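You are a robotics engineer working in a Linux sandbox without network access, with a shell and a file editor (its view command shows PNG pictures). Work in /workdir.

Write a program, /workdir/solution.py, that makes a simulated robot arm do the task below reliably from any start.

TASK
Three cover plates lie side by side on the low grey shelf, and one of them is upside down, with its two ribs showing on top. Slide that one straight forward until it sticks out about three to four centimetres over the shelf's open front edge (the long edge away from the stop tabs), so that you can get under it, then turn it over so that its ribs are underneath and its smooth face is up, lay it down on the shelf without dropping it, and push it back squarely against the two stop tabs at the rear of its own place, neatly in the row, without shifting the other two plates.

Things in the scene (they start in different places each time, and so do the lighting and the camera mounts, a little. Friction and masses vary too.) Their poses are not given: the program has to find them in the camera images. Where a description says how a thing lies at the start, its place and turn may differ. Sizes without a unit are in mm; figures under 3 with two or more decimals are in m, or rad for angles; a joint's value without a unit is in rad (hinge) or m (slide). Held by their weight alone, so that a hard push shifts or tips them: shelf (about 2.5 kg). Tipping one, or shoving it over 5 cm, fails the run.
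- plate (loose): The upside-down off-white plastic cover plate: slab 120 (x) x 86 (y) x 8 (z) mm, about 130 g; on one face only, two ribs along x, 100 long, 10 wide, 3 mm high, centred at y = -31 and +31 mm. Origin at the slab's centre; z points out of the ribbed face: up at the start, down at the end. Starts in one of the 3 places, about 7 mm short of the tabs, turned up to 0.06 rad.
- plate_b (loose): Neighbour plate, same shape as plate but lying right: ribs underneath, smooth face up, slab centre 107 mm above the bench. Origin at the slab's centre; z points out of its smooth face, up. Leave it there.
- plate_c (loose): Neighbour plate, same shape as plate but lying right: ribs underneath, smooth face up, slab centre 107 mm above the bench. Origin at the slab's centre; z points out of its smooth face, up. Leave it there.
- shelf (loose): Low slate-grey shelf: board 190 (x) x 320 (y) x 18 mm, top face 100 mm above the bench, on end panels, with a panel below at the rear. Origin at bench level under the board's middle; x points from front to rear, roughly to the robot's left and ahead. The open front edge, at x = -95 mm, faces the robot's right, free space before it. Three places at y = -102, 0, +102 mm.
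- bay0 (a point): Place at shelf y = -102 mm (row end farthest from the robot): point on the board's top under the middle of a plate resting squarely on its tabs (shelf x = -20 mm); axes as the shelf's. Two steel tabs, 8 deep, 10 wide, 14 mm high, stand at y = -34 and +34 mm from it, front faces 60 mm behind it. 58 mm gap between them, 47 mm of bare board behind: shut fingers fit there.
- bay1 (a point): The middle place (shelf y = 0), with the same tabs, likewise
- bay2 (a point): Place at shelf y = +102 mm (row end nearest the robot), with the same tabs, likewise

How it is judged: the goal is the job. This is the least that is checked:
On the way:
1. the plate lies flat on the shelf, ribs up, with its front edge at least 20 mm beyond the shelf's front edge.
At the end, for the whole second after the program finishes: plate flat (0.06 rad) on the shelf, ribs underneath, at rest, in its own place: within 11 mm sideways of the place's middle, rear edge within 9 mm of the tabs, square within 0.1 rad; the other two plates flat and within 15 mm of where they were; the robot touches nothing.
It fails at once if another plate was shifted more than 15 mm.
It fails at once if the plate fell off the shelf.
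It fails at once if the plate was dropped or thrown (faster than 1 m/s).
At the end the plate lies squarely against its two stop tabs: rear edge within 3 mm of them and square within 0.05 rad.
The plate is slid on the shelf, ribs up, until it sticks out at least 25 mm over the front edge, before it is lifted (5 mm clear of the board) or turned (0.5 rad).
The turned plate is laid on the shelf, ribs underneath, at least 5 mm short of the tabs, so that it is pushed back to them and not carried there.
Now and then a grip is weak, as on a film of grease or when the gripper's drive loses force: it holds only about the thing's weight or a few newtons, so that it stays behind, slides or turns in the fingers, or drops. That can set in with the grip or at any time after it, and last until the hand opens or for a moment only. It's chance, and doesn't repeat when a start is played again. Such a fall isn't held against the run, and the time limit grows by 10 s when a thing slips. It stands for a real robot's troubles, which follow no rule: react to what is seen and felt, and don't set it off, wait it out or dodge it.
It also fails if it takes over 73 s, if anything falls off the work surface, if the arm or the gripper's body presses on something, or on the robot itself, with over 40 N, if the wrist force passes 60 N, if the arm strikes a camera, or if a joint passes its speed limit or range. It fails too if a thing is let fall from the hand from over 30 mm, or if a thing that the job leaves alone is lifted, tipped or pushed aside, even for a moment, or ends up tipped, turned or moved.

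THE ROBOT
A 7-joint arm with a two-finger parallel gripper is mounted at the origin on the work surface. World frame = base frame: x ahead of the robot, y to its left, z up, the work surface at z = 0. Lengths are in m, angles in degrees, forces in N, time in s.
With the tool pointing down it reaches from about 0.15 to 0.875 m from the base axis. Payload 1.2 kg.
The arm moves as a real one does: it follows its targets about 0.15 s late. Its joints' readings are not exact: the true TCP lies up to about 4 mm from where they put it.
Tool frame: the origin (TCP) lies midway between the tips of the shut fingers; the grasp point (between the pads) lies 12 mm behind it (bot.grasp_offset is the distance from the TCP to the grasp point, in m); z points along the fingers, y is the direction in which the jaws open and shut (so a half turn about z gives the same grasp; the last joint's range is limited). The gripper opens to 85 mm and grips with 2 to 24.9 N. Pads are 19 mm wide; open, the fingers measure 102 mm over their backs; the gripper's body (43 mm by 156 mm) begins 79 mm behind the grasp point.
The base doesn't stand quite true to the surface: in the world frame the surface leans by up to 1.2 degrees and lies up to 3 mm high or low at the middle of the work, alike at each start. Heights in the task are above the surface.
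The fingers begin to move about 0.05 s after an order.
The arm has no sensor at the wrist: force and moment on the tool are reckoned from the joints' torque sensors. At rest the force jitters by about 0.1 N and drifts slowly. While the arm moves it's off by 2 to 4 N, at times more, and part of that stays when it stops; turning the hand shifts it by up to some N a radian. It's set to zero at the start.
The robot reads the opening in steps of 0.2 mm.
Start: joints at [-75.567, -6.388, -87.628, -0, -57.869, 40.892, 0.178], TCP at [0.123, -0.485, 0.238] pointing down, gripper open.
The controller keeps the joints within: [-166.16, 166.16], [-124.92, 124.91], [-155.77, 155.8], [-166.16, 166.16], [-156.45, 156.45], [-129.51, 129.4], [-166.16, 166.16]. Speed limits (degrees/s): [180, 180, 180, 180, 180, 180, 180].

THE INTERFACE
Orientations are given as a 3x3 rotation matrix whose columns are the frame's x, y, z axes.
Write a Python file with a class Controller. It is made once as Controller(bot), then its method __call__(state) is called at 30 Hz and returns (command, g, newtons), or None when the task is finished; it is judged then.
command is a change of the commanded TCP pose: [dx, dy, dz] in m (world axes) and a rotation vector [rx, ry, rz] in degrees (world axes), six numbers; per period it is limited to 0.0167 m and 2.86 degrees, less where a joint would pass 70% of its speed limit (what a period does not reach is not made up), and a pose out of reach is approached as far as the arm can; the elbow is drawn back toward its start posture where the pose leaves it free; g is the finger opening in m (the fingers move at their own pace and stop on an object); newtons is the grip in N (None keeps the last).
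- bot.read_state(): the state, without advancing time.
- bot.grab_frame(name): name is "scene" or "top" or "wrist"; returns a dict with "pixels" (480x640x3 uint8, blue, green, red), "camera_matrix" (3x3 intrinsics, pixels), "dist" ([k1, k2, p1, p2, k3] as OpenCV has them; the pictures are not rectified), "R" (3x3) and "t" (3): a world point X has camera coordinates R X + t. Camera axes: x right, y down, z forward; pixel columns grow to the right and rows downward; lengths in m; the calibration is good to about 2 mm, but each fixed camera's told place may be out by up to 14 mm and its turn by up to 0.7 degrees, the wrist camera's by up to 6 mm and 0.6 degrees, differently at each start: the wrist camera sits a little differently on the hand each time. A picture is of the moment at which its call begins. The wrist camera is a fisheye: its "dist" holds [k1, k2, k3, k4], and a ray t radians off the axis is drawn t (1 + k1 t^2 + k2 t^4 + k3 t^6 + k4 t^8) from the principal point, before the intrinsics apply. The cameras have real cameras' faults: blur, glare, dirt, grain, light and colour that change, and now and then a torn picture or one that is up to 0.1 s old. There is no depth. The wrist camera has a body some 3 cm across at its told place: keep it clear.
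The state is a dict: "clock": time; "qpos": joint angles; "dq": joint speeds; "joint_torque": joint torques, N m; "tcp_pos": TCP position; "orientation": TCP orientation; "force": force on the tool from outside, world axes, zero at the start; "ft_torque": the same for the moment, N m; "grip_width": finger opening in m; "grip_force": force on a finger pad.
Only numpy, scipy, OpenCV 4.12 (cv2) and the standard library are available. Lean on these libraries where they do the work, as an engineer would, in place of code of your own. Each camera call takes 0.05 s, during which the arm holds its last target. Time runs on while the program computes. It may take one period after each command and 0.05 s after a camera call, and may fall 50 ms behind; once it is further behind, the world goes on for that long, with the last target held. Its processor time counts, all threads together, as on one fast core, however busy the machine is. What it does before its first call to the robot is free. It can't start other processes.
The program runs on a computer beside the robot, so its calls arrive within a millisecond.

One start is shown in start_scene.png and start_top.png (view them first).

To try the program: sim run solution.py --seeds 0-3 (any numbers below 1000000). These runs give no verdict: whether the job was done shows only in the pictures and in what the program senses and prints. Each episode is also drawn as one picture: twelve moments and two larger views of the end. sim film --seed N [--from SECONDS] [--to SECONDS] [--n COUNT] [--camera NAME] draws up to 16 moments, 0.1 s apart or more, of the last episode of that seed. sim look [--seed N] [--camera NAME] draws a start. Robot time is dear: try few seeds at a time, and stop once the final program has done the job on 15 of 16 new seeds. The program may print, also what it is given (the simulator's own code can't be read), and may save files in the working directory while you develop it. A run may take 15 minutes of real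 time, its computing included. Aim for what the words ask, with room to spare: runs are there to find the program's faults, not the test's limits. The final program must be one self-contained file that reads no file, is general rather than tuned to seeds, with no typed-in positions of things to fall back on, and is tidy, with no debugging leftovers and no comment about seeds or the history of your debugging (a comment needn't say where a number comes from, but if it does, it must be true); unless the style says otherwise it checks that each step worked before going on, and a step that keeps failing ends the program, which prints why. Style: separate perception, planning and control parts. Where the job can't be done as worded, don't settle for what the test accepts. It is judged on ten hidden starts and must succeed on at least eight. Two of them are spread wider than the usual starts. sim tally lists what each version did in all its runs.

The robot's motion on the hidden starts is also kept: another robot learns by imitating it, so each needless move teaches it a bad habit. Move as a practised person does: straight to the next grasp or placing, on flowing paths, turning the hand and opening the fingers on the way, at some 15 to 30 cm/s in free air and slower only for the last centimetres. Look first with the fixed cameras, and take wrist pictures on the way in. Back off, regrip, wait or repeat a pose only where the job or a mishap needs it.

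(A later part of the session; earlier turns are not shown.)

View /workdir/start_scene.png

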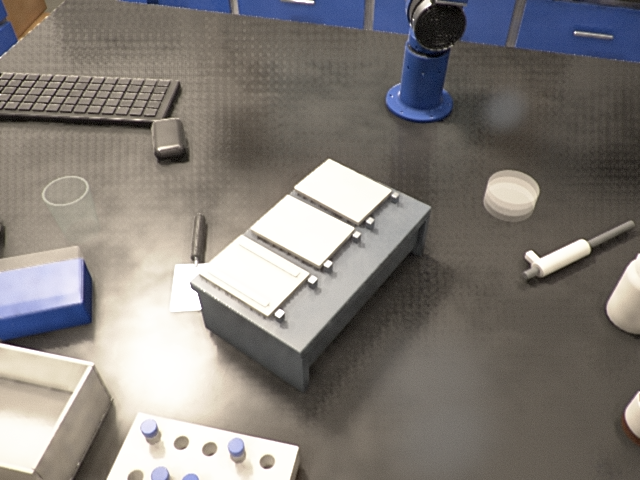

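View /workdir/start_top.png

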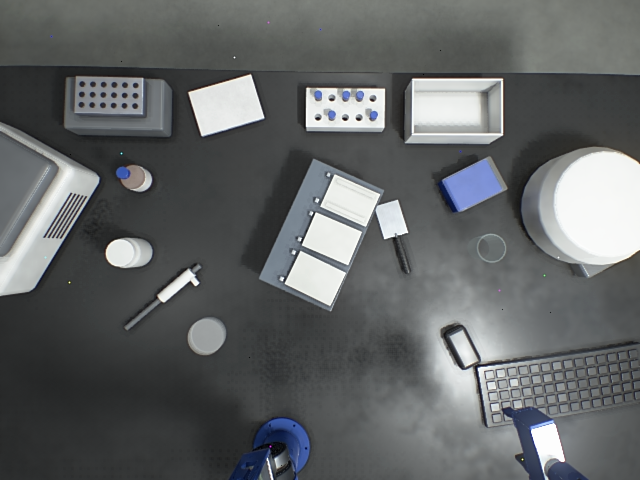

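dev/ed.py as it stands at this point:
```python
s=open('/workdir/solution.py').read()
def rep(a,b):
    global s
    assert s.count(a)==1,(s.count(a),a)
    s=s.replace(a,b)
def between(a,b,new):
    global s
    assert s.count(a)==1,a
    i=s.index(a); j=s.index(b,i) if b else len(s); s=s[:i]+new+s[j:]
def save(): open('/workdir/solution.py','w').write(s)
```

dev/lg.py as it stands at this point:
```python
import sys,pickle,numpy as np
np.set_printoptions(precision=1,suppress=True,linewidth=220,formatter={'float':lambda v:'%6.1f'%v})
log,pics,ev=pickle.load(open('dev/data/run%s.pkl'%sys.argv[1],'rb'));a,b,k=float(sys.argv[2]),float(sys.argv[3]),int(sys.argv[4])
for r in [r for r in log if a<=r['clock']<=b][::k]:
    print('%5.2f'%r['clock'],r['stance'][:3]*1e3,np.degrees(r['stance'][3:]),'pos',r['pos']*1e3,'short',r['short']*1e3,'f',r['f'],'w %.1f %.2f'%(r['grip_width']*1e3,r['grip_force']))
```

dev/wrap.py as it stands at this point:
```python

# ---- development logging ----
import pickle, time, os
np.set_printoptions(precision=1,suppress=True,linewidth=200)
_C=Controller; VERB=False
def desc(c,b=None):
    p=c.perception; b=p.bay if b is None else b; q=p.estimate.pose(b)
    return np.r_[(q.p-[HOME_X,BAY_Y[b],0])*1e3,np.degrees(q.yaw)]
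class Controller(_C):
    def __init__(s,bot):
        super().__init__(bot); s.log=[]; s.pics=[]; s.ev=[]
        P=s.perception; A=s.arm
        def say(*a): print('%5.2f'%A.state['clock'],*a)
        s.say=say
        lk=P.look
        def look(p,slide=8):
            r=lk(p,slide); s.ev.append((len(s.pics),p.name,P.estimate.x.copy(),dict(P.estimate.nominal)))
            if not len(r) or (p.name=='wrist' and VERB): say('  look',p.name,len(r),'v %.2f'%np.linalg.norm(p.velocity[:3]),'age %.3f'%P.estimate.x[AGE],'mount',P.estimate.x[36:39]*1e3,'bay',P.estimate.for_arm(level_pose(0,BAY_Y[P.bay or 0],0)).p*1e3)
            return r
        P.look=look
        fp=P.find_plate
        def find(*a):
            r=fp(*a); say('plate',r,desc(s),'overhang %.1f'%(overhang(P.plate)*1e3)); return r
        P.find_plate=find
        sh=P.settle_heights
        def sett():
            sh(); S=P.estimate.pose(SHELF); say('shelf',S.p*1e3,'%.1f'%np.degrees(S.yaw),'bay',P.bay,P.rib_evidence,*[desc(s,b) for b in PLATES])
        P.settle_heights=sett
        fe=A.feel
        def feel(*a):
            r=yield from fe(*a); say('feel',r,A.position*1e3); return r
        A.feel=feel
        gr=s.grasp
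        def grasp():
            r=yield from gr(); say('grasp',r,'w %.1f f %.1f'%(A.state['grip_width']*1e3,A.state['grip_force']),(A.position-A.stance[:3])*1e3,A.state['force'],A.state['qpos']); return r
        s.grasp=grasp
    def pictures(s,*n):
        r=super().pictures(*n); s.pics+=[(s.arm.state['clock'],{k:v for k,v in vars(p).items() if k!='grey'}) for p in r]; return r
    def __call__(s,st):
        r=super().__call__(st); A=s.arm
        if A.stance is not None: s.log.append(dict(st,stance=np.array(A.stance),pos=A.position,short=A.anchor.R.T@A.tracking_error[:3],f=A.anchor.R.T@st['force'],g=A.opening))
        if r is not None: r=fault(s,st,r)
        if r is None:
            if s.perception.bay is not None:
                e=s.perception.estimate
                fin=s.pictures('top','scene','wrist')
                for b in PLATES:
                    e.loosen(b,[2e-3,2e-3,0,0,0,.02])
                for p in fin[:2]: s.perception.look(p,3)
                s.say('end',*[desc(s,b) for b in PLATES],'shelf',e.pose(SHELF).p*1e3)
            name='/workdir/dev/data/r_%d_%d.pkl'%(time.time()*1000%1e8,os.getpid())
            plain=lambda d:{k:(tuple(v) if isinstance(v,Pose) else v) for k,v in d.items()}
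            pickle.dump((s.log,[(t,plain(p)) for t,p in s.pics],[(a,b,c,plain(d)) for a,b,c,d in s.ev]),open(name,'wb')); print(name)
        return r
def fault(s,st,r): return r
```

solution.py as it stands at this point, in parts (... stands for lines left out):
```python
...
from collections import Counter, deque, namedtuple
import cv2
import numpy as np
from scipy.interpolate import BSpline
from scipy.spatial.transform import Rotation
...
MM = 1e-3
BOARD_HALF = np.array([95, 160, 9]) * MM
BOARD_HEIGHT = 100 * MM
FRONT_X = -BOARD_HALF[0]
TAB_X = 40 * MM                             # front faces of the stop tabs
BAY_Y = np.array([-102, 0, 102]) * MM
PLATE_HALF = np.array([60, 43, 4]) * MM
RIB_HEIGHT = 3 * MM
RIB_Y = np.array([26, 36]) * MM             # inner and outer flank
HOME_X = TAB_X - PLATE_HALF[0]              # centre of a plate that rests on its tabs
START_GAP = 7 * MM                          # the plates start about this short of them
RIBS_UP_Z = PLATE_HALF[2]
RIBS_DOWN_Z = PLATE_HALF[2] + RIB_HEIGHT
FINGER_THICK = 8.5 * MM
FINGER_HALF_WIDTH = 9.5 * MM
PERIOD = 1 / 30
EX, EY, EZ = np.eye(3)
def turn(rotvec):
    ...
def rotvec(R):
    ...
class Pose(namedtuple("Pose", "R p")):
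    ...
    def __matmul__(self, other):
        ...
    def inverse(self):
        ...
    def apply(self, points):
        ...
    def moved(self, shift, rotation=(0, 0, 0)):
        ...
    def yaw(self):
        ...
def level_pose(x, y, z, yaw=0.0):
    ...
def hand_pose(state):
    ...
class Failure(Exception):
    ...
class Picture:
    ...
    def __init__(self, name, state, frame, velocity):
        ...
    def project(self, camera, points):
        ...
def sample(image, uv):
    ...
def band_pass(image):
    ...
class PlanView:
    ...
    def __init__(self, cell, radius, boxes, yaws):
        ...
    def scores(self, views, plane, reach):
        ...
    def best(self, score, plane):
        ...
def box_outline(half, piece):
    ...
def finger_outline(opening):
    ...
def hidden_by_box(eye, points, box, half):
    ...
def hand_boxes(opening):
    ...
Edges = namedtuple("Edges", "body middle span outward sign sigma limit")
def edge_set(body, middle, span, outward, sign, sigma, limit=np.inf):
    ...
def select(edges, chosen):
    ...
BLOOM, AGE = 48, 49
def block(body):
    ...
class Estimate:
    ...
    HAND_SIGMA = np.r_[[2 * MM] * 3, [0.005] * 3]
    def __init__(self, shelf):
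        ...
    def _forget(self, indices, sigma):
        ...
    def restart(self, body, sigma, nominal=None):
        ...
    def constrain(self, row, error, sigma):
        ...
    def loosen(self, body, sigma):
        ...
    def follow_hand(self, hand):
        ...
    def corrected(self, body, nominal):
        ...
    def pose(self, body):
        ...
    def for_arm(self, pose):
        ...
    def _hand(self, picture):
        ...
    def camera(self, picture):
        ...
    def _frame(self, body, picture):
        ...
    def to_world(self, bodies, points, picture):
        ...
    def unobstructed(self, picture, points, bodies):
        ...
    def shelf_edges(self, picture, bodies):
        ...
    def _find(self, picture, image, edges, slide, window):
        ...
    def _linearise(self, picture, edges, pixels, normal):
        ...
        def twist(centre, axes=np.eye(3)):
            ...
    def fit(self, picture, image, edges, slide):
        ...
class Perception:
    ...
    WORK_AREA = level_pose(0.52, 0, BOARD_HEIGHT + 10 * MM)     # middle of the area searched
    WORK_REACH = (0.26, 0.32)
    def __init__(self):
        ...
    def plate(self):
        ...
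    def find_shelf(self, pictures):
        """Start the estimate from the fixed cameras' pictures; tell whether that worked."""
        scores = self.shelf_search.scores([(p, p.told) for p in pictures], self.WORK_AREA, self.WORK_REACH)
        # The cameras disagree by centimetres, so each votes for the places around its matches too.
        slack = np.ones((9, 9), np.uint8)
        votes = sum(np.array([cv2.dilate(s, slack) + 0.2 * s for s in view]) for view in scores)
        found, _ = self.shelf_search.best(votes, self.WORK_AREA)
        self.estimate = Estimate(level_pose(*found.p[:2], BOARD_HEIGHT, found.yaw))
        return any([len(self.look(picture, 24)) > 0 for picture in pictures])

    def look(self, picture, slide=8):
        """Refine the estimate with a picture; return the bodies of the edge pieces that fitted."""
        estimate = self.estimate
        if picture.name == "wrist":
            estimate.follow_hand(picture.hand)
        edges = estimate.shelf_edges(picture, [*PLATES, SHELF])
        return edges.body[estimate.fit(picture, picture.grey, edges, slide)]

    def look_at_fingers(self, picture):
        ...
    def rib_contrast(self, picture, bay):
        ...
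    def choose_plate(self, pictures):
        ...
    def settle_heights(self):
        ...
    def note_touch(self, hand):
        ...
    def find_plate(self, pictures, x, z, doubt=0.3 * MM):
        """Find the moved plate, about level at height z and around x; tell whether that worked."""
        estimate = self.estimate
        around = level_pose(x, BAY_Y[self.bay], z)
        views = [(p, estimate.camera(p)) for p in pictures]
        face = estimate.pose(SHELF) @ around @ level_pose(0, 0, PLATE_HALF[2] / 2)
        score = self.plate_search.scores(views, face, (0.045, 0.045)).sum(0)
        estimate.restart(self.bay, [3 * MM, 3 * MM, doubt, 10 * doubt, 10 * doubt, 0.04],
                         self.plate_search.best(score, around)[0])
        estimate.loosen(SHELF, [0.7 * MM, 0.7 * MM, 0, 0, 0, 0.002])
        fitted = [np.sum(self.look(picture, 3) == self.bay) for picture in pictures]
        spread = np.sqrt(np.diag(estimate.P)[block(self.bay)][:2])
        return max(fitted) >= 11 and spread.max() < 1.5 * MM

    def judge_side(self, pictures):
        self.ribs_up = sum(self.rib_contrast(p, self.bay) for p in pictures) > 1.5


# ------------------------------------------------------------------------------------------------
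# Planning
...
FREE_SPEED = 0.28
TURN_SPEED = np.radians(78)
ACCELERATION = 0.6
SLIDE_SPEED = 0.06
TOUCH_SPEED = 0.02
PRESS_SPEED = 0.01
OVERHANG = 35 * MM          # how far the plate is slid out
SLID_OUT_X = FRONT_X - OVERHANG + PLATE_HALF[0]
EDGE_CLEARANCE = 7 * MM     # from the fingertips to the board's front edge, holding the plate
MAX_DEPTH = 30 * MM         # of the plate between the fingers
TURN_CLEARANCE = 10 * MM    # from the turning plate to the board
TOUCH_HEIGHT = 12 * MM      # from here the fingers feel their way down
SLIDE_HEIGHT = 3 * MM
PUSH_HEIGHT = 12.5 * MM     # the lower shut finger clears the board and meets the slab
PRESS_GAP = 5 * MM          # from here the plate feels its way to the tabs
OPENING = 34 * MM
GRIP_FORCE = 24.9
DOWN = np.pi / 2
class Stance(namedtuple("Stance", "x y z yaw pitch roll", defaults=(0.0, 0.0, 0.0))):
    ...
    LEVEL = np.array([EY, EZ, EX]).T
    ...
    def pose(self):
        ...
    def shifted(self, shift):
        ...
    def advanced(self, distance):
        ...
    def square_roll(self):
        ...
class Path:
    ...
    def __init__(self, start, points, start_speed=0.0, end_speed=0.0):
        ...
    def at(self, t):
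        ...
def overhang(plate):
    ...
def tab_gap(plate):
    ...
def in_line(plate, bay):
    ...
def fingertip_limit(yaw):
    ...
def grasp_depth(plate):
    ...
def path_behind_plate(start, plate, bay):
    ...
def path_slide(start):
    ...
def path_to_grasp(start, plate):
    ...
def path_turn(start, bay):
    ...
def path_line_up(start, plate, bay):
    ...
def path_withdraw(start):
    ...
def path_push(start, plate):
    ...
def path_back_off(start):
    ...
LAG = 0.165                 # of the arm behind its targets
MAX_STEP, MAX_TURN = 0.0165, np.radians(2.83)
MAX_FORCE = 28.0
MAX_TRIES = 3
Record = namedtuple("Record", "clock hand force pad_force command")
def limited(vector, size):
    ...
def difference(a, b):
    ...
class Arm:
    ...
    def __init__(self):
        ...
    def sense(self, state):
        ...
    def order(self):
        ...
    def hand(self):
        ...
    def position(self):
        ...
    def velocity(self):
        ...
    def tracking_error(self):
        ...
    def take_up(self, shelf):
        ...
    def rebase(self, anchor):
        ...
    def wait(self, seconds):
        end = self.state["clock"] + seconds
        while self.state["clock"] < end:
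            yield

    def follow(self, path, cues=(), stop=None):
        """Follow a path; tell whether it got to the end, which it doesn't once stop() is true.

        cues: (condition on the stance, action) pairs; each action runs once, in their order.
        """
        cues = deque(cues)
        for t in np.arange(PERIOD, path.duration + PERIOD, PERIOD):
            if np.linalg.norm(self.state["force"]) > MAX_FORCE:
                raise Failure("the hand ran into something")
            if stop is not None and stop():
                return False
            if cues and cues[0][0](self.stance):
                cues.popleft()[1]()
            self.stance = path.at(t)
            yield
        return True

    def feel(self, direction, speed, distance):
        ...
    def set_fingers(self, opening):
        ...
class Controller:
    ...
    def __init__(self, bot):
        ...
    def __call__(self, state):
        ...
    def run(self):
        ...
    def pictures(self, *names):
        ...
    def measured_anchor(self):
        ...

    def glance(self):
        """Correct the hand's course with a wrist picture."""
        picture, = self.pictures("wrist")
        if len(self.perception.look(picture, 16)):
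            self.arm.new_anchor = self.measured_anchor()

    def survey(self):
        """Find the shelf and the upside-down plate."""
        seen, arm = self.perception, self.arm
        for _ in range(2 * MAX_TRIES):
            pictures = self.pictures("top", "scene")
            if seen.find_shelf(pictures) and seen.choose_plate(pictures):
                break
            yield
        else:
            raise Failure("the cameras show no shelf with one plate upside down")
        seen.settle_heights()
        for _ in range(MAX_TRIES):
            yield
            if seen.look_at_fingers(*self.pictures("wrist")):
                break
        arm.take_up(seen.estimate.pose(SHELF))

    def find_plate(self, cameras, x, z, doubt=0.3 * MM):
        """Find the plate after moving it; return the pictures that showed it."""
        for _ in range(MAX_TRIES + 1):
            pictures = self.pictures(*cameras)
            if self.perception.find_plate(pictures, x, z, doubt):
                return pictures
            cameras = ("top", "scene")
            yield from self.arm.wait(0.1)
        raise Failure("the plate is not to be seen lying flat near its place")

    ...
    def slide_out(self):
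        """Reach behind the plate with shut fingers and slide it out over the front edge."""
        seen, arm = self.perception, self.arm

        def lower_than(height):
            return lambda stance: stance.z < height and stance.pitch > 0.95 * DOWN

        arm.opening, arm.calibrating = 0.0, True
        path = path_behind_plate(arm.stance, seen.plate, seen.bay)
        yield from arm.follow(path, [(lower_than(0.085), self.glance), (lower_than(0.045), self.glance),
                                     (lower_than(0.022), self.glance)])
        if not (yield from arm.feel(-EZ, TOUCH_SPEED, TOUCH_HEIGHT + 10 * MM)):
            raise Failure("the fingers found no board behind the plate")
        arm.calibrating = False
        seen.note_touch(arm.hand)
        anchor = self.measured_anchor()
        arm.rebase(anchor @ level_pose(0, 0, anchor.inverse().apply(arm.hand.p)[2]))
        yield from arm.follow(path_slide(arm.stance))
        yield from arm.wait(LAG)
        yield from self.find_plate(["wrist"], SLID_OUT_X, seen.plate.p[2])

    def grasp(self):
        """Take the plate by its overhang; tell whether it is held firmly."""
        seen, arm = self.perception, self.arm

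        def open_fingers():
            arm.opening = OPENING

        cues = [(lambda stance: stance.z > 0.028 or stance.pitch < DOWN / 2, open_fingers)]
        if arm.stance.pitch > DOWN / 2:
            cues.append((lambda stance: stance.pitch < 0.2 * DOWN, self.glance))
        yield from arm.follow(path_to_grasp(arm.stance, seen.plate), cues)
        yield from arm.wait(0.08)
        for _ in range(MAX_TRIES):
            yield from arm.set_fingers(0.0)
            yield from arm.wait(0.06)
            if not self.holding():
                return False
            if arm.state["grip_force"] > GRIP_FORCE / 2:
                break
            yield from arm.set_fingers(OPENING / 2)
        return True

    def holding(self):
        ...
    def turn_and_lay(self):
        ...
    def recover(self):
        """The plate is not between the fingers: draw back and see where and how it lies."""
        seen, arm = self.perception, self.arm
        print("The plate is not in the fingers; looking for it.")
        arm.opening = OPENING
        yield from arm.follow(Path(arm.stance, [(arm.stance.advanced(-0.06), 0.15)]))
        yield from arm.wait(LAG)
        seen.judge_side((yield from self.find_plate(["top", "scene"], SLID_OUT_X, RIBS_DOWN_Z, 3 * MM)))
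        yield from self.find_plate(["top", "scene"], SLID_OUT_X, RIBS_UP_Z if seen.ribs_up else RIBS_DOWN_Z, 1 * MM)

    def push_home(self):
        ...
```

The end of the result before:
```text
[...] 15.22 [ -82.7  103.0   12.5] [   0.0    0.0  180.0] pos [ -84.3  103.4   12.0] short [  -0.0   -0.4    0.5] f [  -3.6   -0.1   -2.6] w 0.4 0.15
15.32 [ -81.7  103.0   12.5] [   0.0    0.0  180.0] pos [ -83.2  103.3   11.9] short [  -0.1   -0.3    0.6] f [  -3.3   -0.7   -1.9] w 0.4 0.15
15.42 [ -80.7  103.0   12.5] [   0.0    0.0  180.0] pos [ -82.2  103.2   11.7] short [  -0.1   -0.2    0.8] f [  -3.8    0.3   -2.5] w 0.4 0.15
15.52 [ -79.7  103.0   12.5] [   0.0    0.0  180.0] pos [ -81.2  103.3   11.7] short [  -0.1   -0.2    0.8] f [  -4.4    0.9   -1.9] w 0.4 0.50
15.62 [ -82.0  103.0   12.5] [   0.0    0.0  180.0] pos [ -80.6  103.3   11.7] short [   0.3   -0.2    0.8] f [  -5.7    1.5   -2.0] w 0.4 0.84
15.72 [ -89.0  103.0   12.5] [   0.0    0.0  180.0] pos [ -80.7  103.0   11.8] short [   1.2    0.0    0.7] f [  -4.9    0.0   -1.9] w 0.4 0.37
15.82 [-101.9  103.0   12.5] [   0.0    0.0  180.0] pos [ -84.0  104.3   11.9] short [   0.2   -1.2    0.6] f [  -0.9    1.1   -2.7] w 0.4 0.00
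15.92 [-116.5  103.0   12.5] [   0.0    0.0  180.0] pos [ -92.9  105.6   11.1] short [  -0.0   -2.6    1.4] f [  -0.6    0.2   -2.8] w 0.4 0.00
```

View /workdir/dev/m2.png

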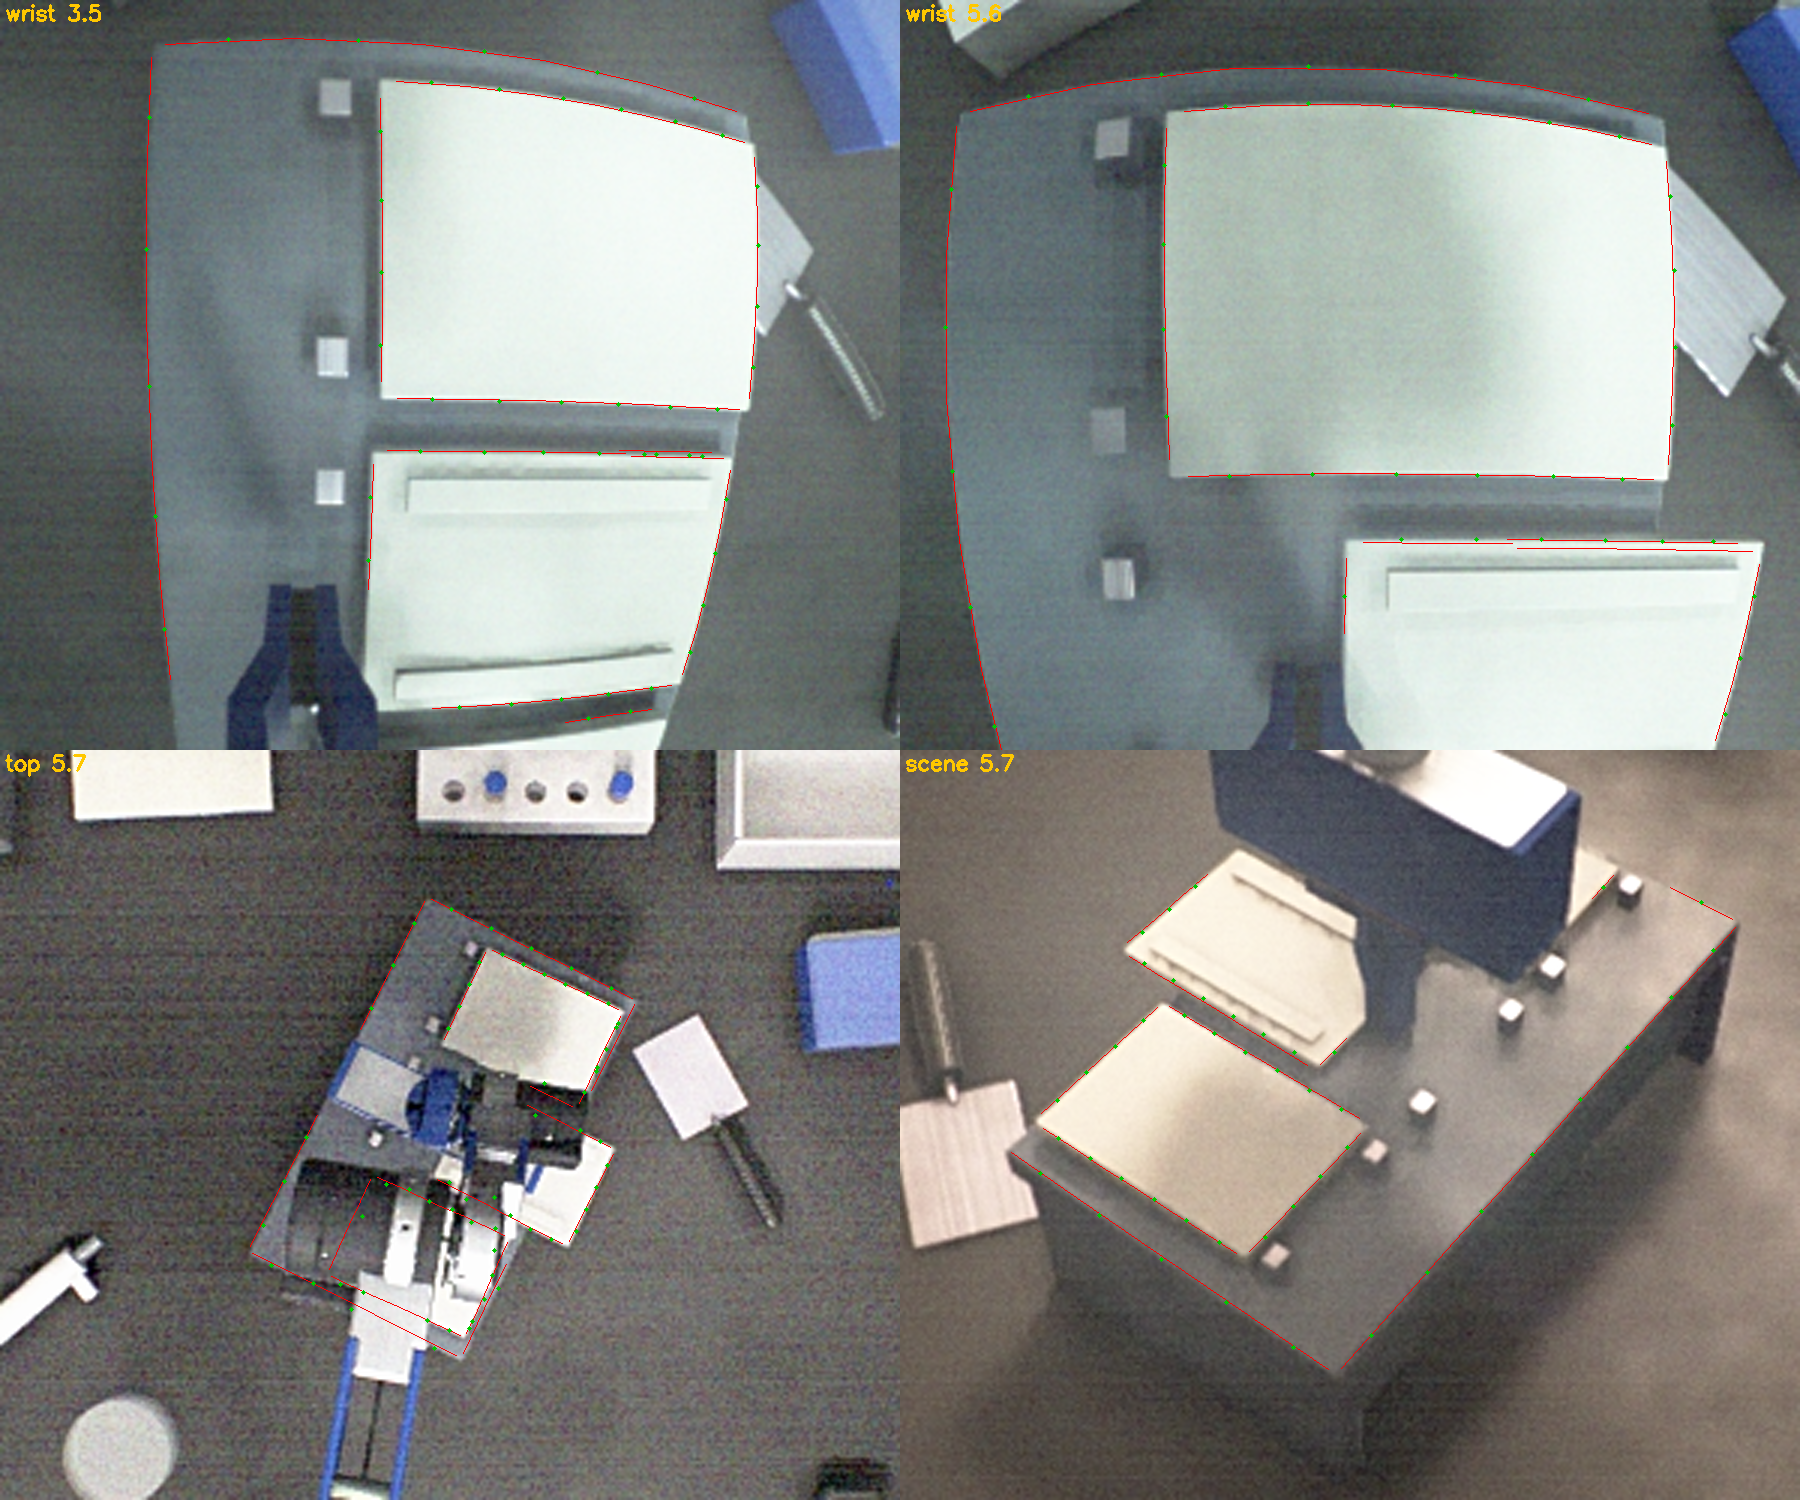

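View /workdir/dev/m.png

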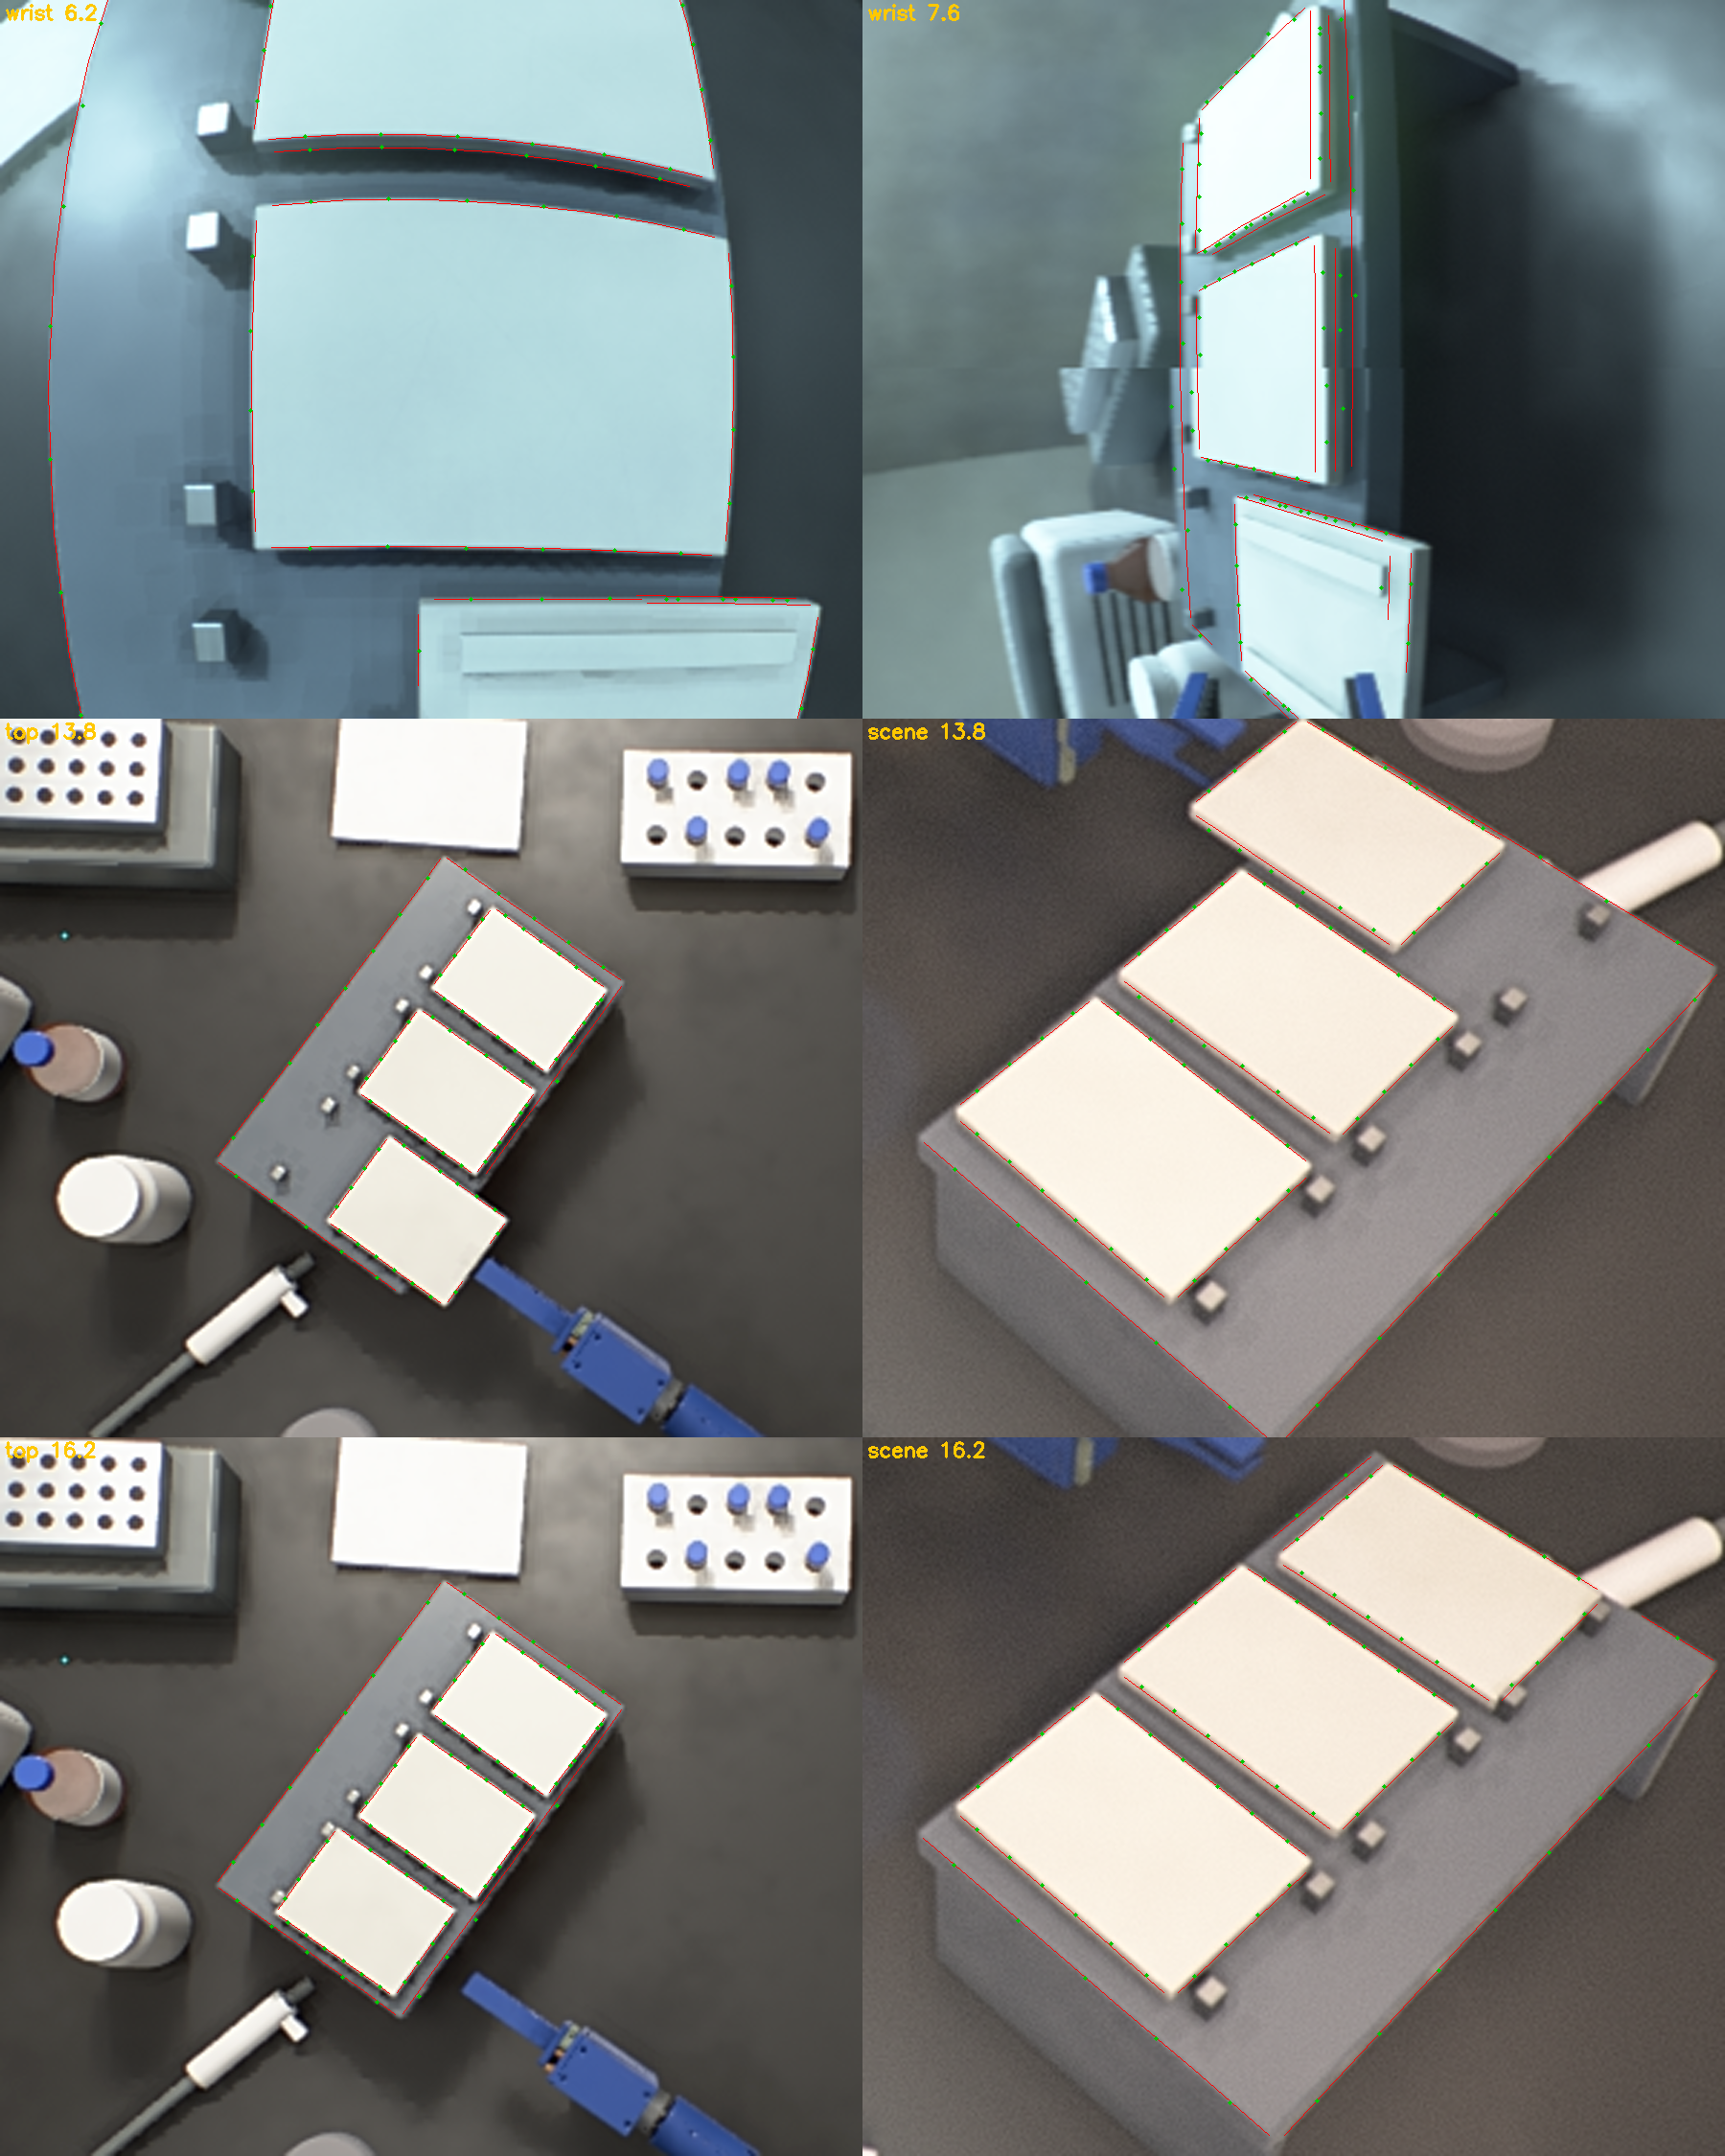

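```bash
cd /workdir/dev; python3 - <<'E'
from ed import *
rep('''        return any([len(self.look(picture, 24)) > 0 for picture in pictures])''','''        return any([self.look(picture, 24)[1].any() for picture in pictures])''')
rep('''"""Refine the estimate with a picture; return the bodies of the edge pieces that fitted."""''','''"""Refine the estimate with a picture; return per edge piece its body and whether it fitted."""''')
rep("return edges.body[estimate.fit(picture, picture.grey, edges, slide)]","return edges.body, estimate.fit(picture, picture.grey, edges, slide)")
between('        fitted = [np.sum(self.look','    def judge_side','''        fits = [fitted[bodies == self.bay] for bodies, fitted in (self.look(p, 3) for p in pictures)]
        spread = np.sqrt(np.diag(estimate.P)[block(self.bay)][:2])
        return spread.max() < 2 * MM and any(fit.sum() >= max(7, 0.55 * len(fit)) for fit in fits)

''')
between('        """Correct the hand','    def survey','''        """Correct the hand's course with a wrist picture; tell whether it was usable."""
        usable = self.perception.look(*self.pictures("wrist"), 16)[1].any()
        if usable:
            self.arm.new_anchor = self.measured_anchor()
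        return usable

''')
rep('''        cues: (condition on the stance, action) pairs; each action runs once, in their order.
        """
        cues = deque(cues)
''','''        cues: (condition on the stance, action) pairs, taken in their order. An action that
        returns false gets a second go.
        """
        cues, second_go = deque(cues), False
''')
rep('''                cues.popleft()[1]()
''','''                second_go = not cues[0][1]() and not second_go
                if not second_go:
                    cues.popleft()
''')
rep('''            arm.opening = OPENING

''','''            arm.opening = OPENING
            return True

''')
rep("stance.pitch < 0.2 * DOWN","stance.pitch < 0.22 * DOWN")
rep('''            cameras = ("top", "scene")\n''','')
rep('["wrist"], SLID','["wrist", "scene"], SLID')
save()
E
cd ..; sed -i "s/if not len(r) or/if not r[1].any() or/; s/p.name,len(r),/p.name,r[1].sum(),/" dev/wrap.py;  python3 dev/lg.py 4 8.6 12.8 3
```

```text
 8.62 [-102.2  100.7    5.0] [   1.3    0.0    0.0] pos [-101.5  101.4    5.2] short [  -0.7   -0.7   -0.2] f [   2.2   -3.6   -0.8] w 7.9 24.92
 8.72 [-102.2  100.7    5.5] [   1.3    0.0    0.0] pos [-101.3  101.5    5.0] short [  -0.9   -0.8   -0.0] f [   1.4   -3.7   -2.7] w 7.9 24.90
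 8.82 [-102.2  100.7    8.9] [   1.3    0.0    0.9] pos [-101.2  101.5    5.0] short [  -1.0   -0.8   -0.1] f [   1.0   -3.7   -2.9] w 7.9 24.90
 8.92 [-102.2  100.8   13.4] [   1.2    0.0    3.7] pos [-101.3  101.4    5.5] short [  -1.0   -0.7    0.9] f [   1.3   -3.1   -3.2] w 7.9 24.90
 9.02 [-102.2  100.9   18.3] [   1.1    0.0    8.3] pos [-101.8  100.7    7.7] short [  -0.4   -0.0    2.7] f [   2.8   -2.9   -5.2] w 7.9 24.90
 9.12 [-102.2  101.0   23.7] [   1.0    0.0   14.5] pos [-102.1  100.6   12.5] short [  -0.0    0.2    2.6] f [   3.6   -2.1   -3.6] w 7.9 24.90
 9.22 [-102.1  101.2   29.5] [   0.8    0.0   22.1] pos [-102.3  100.5   17.6] short [   0.1    0.4    2.6] f [   3.2   -2.6   -3.5] w 7.9 24.90
 9.32 [-102.1  101.3   34.6] [   0.6    0.0   29.9] pos [-102.3  100.7   23.1] short [   0.1    0.4    2.7] f [   2.3   -1.4   -5.6] w 7.9 24.90
 9.42 [-102.1  101.5   39.1] [   0.5    0.0   37.7] pos [-102.3  100.8   28.6] short [   0.1    0.4    2.8] f [   1.7   -0.5   -4.1] w 7.9 24.90
 9.52 [-102.1  101.7   43.1] [   0.3    0.0   45.5] pos [-102.2  101.0   33.5] short [   0.1    0.4    2.8] f [   2.3   -2.6   -3.9] w 7.9 24.90
 9.62 [-102.0  101.8   46.5] [   0.2    0.0   53.3] pos [-102.2  101.2   37.9] short [   0.1    0.4    2.7] f [   1.5   -1.5   -5.3] w 7.9 24.90
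 9.72 [-102.0  102.0   49.1] [   0.0    0.0   61.1] pos [-102.2  101.4   41.6] short [   0.1    0.3    2.7] f [   2.0   -0.4   -5.7] w 7.9 24.90
 9.82 [-102.0  102.0   51.1] [   0.0    0.0   68.9] pos [-102.2  101.6   44.8] short [   0.1    0.3    2.7] f [   2.7   -2.7   -5.5] w 7.9 24.90
 9.92 [-102.0  102.0   52.3] [   0.0    0.0   76.7] pos [-102.0  101.9   47.2] short [  -0.0    0.1    2.7] f [   2.7    0.7   -3.6] w 7.9 24.90
10.02 [-102.0  102.0   52.8] [   0.0    0.0   84.5] pos [-101.5  102.6   48.6] short [  -0.5   -0.6    3.0] f [   1.8    1.0   -4.7] w 7.9 24.90
10.12 [-102.0  102.0   52.8] [   0.0    0.0   92.3] pos [-101.0  103.2   49.5] short [  -1.0   -1.2    3.1] f [   0.9    0.1   -3.9] w 7.9 24.90
10.22 [-102.0  102.0   52.6] [   0.0    0.0  100.1] pos [-101.0  102.9   50.5] short [  -1.0   -0.9    2.4] f [   2.6   -0.2   -3.7] w 7.9 24.90
10.32 [-102.0  102.0   51.7] [   0.0    0.0  107.9] pos [-101.2  102.7   51.2] short [  -0.8   -0.7    1.6] f [   2.2   -0.4   -3.9] w 7.9 24.90
10.42 [-102.0  102.0   50.0] [   0.0    0.0  115.7] pos [-101.3  102.5   50.8] short [  -0.7   -0.5    1.5] f [   2.1    0.6   -2.6] w 7.9 24.90
10.52 [-102.0  102.0   47.6] [   0.0    0.0  123.5] pos [-101.6  102.5   49.7] short [  -0.4   -0.5    1.5] f [   3.0    1.5   -2.8] w 7.9 24.90
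10.62 [-102.0  102.0   44.5] [   0.0    0.0  131.3] pos [-101.8  102.6   48.6] short [  -0.2   -0.6    0.6] f [   2.9    0.4   -2.3] w 7.9 24.90
10.72 [-102.0  102.0   40.8] [   0.0    0.0  139.1] pos [-101.9  102.2   45.6] short [  -0.1   -0.2    1.0] f [   0.9    0.2   -3.0] w 7.9 24.90
10.82 [-102.0  102.0   36.6] [   0.0    0.0  146.9] pos [-102.0  102.2   42.0] short [   0.0   -0.2    1.3] f [   2.8    0.1   -1.2] w 7.9 24.90
10.92 [-102.0  102.0   32.1] [   0.0    0.0  154.7] pos [-102.0  102.3   38.3] short [   0.0   -0.3    1.1] f [   2.6   -0.2   -2.3] w 7.9 24.90
11.02 [-102.0  102.0   27.5] [   0.0    0.0  162.5] pos [-101.9  102.5   34.4] short [  -0.1   -0.5    0.7] f [   1.4   -0.9   -0.5] w 7.9 24.90
11.12 [-102.0  102.0   23.5] [   0.0    0.0  169.3] pos [-101.9  102.6   30.0] short [  -0.1   -0.6    0.5] f [   1.8    0.9   -0.3] w 7.9 24.90
11.22 [-102.0  102.0   20.4] [   0.0    0.0  174.3] pos [-101.9  102.5   25.6] short [  -0.1   -0.5    0.4] f [   0.8    0.7   -0.2] w 7.9 24.90
11.32 [-102.0  102.0   18.4] [   0.0    0.0  177.7] pos [-101.9  102.5   21.9] short [  -0.1   -0.5    0.3] f [   2.5   -0.2   -0.9] w 7.9 24.90
11.42 [-102.0  102.0   17.5] [   0.0    0.0  179.1] pos [-101.9  102.4   19.1] short [  -0.1   -0.4    0.4] f [   2.5   -0.2   -0.8] w 7.9 24.90
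11.52 [-102.0  102.0   17.0] [   0.0    0.0  180.0] pos [-101.9  102.2   17.2] short [  -0.1   -0.2    0.9] f [   2.3   -1.0   -0.6] w 7.9 24.91
11.62 [-102.0  102.0   17.0] [   0.0    0.0  180.0] pos [-102.0  102.2   16.3] short [  -0.0   -0.2    0.9] f [   2.8   -1.5   -1.2] w 7.9 24.90
11.82 [-102.1  101.6   17.0] [  -0.4    0.0  180.0] pos [-101.9  102.4   16.3] short [  -0.1   -0.4    0.7] f [   3.4   -2.7   -1.0] w 7.9 24.90
11.92 [-102.4   99.3   16.8] [  -2.2    0.0  180.0] pos [-102.0  102.1   16.2] short [  -0.1   -0.2    0.8] f [   3.6   -2.2   -1.0] w 7.9 24.90
12.02 [-102.6   97.5   15.8] [  -3.6    0.0  180.0] pos [-102.1  100.2   16.0] short [  -0.1    0.7    0.9] f [   2.9   -2.1   -1.1] w 7.9 24.91
12.12 [-102.6   97.4   14.2] [  -3.7    0.0  180.0] pos [-102.0   99.0   15.4] short [  -0.5   -0.6    1.1] f [   3.3   -1.8   -1.8] w 7.9 24.90
12.22 [-102.6   97.4   12.2] [  -3.7    0.0  180.0] pos [-102.1   98.2   14.4] short [  -0.5   -0.8    1.1] f [   4.0   -0.8   -0.9] w 7.9 24.90
12.32 [-102.6   97.4   10.2] [  -3.7    0.0  180.0] pos [-102.2   97.8   12.8] short [  -0.4   -0.4    0.7] f [   3.1   -1.6   -0.0] w 7.9 24.90
12.42 [-102.6   97.4    8.2] [  -3.7    0.0  180.0] pos [-102.4   97.2   11.4] short [  -0.2    0.2    0.1] f [   3.9   -0.7   -0.1] w 7.9 24.90
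12.52 [-102.6   97.4    6.2] [  -3.7    0.0  180.0] pos [-102.6   97.0    9.8] short [   0.0    0.4   -0.3] f [   4.0   -1.4   -0.8] w 7.9 24.91
12.62 [-102.6   97.4    4.2] [  -3.7    0.0  180.0] pos [-102.8   96.9    8.0] short [   0.2    0.5   -0.5] f [   3.2   -0.8    0.6] w 7.9 24.91
12.72 [-102.6   97.4    7.0] [  -3.7    0.0  180.0] pos [-102.6   97.5    6.9] short [   0.0   -0.1   -2.4] f [   2.2   -1.6    3.3] w 7.9 24.90
```

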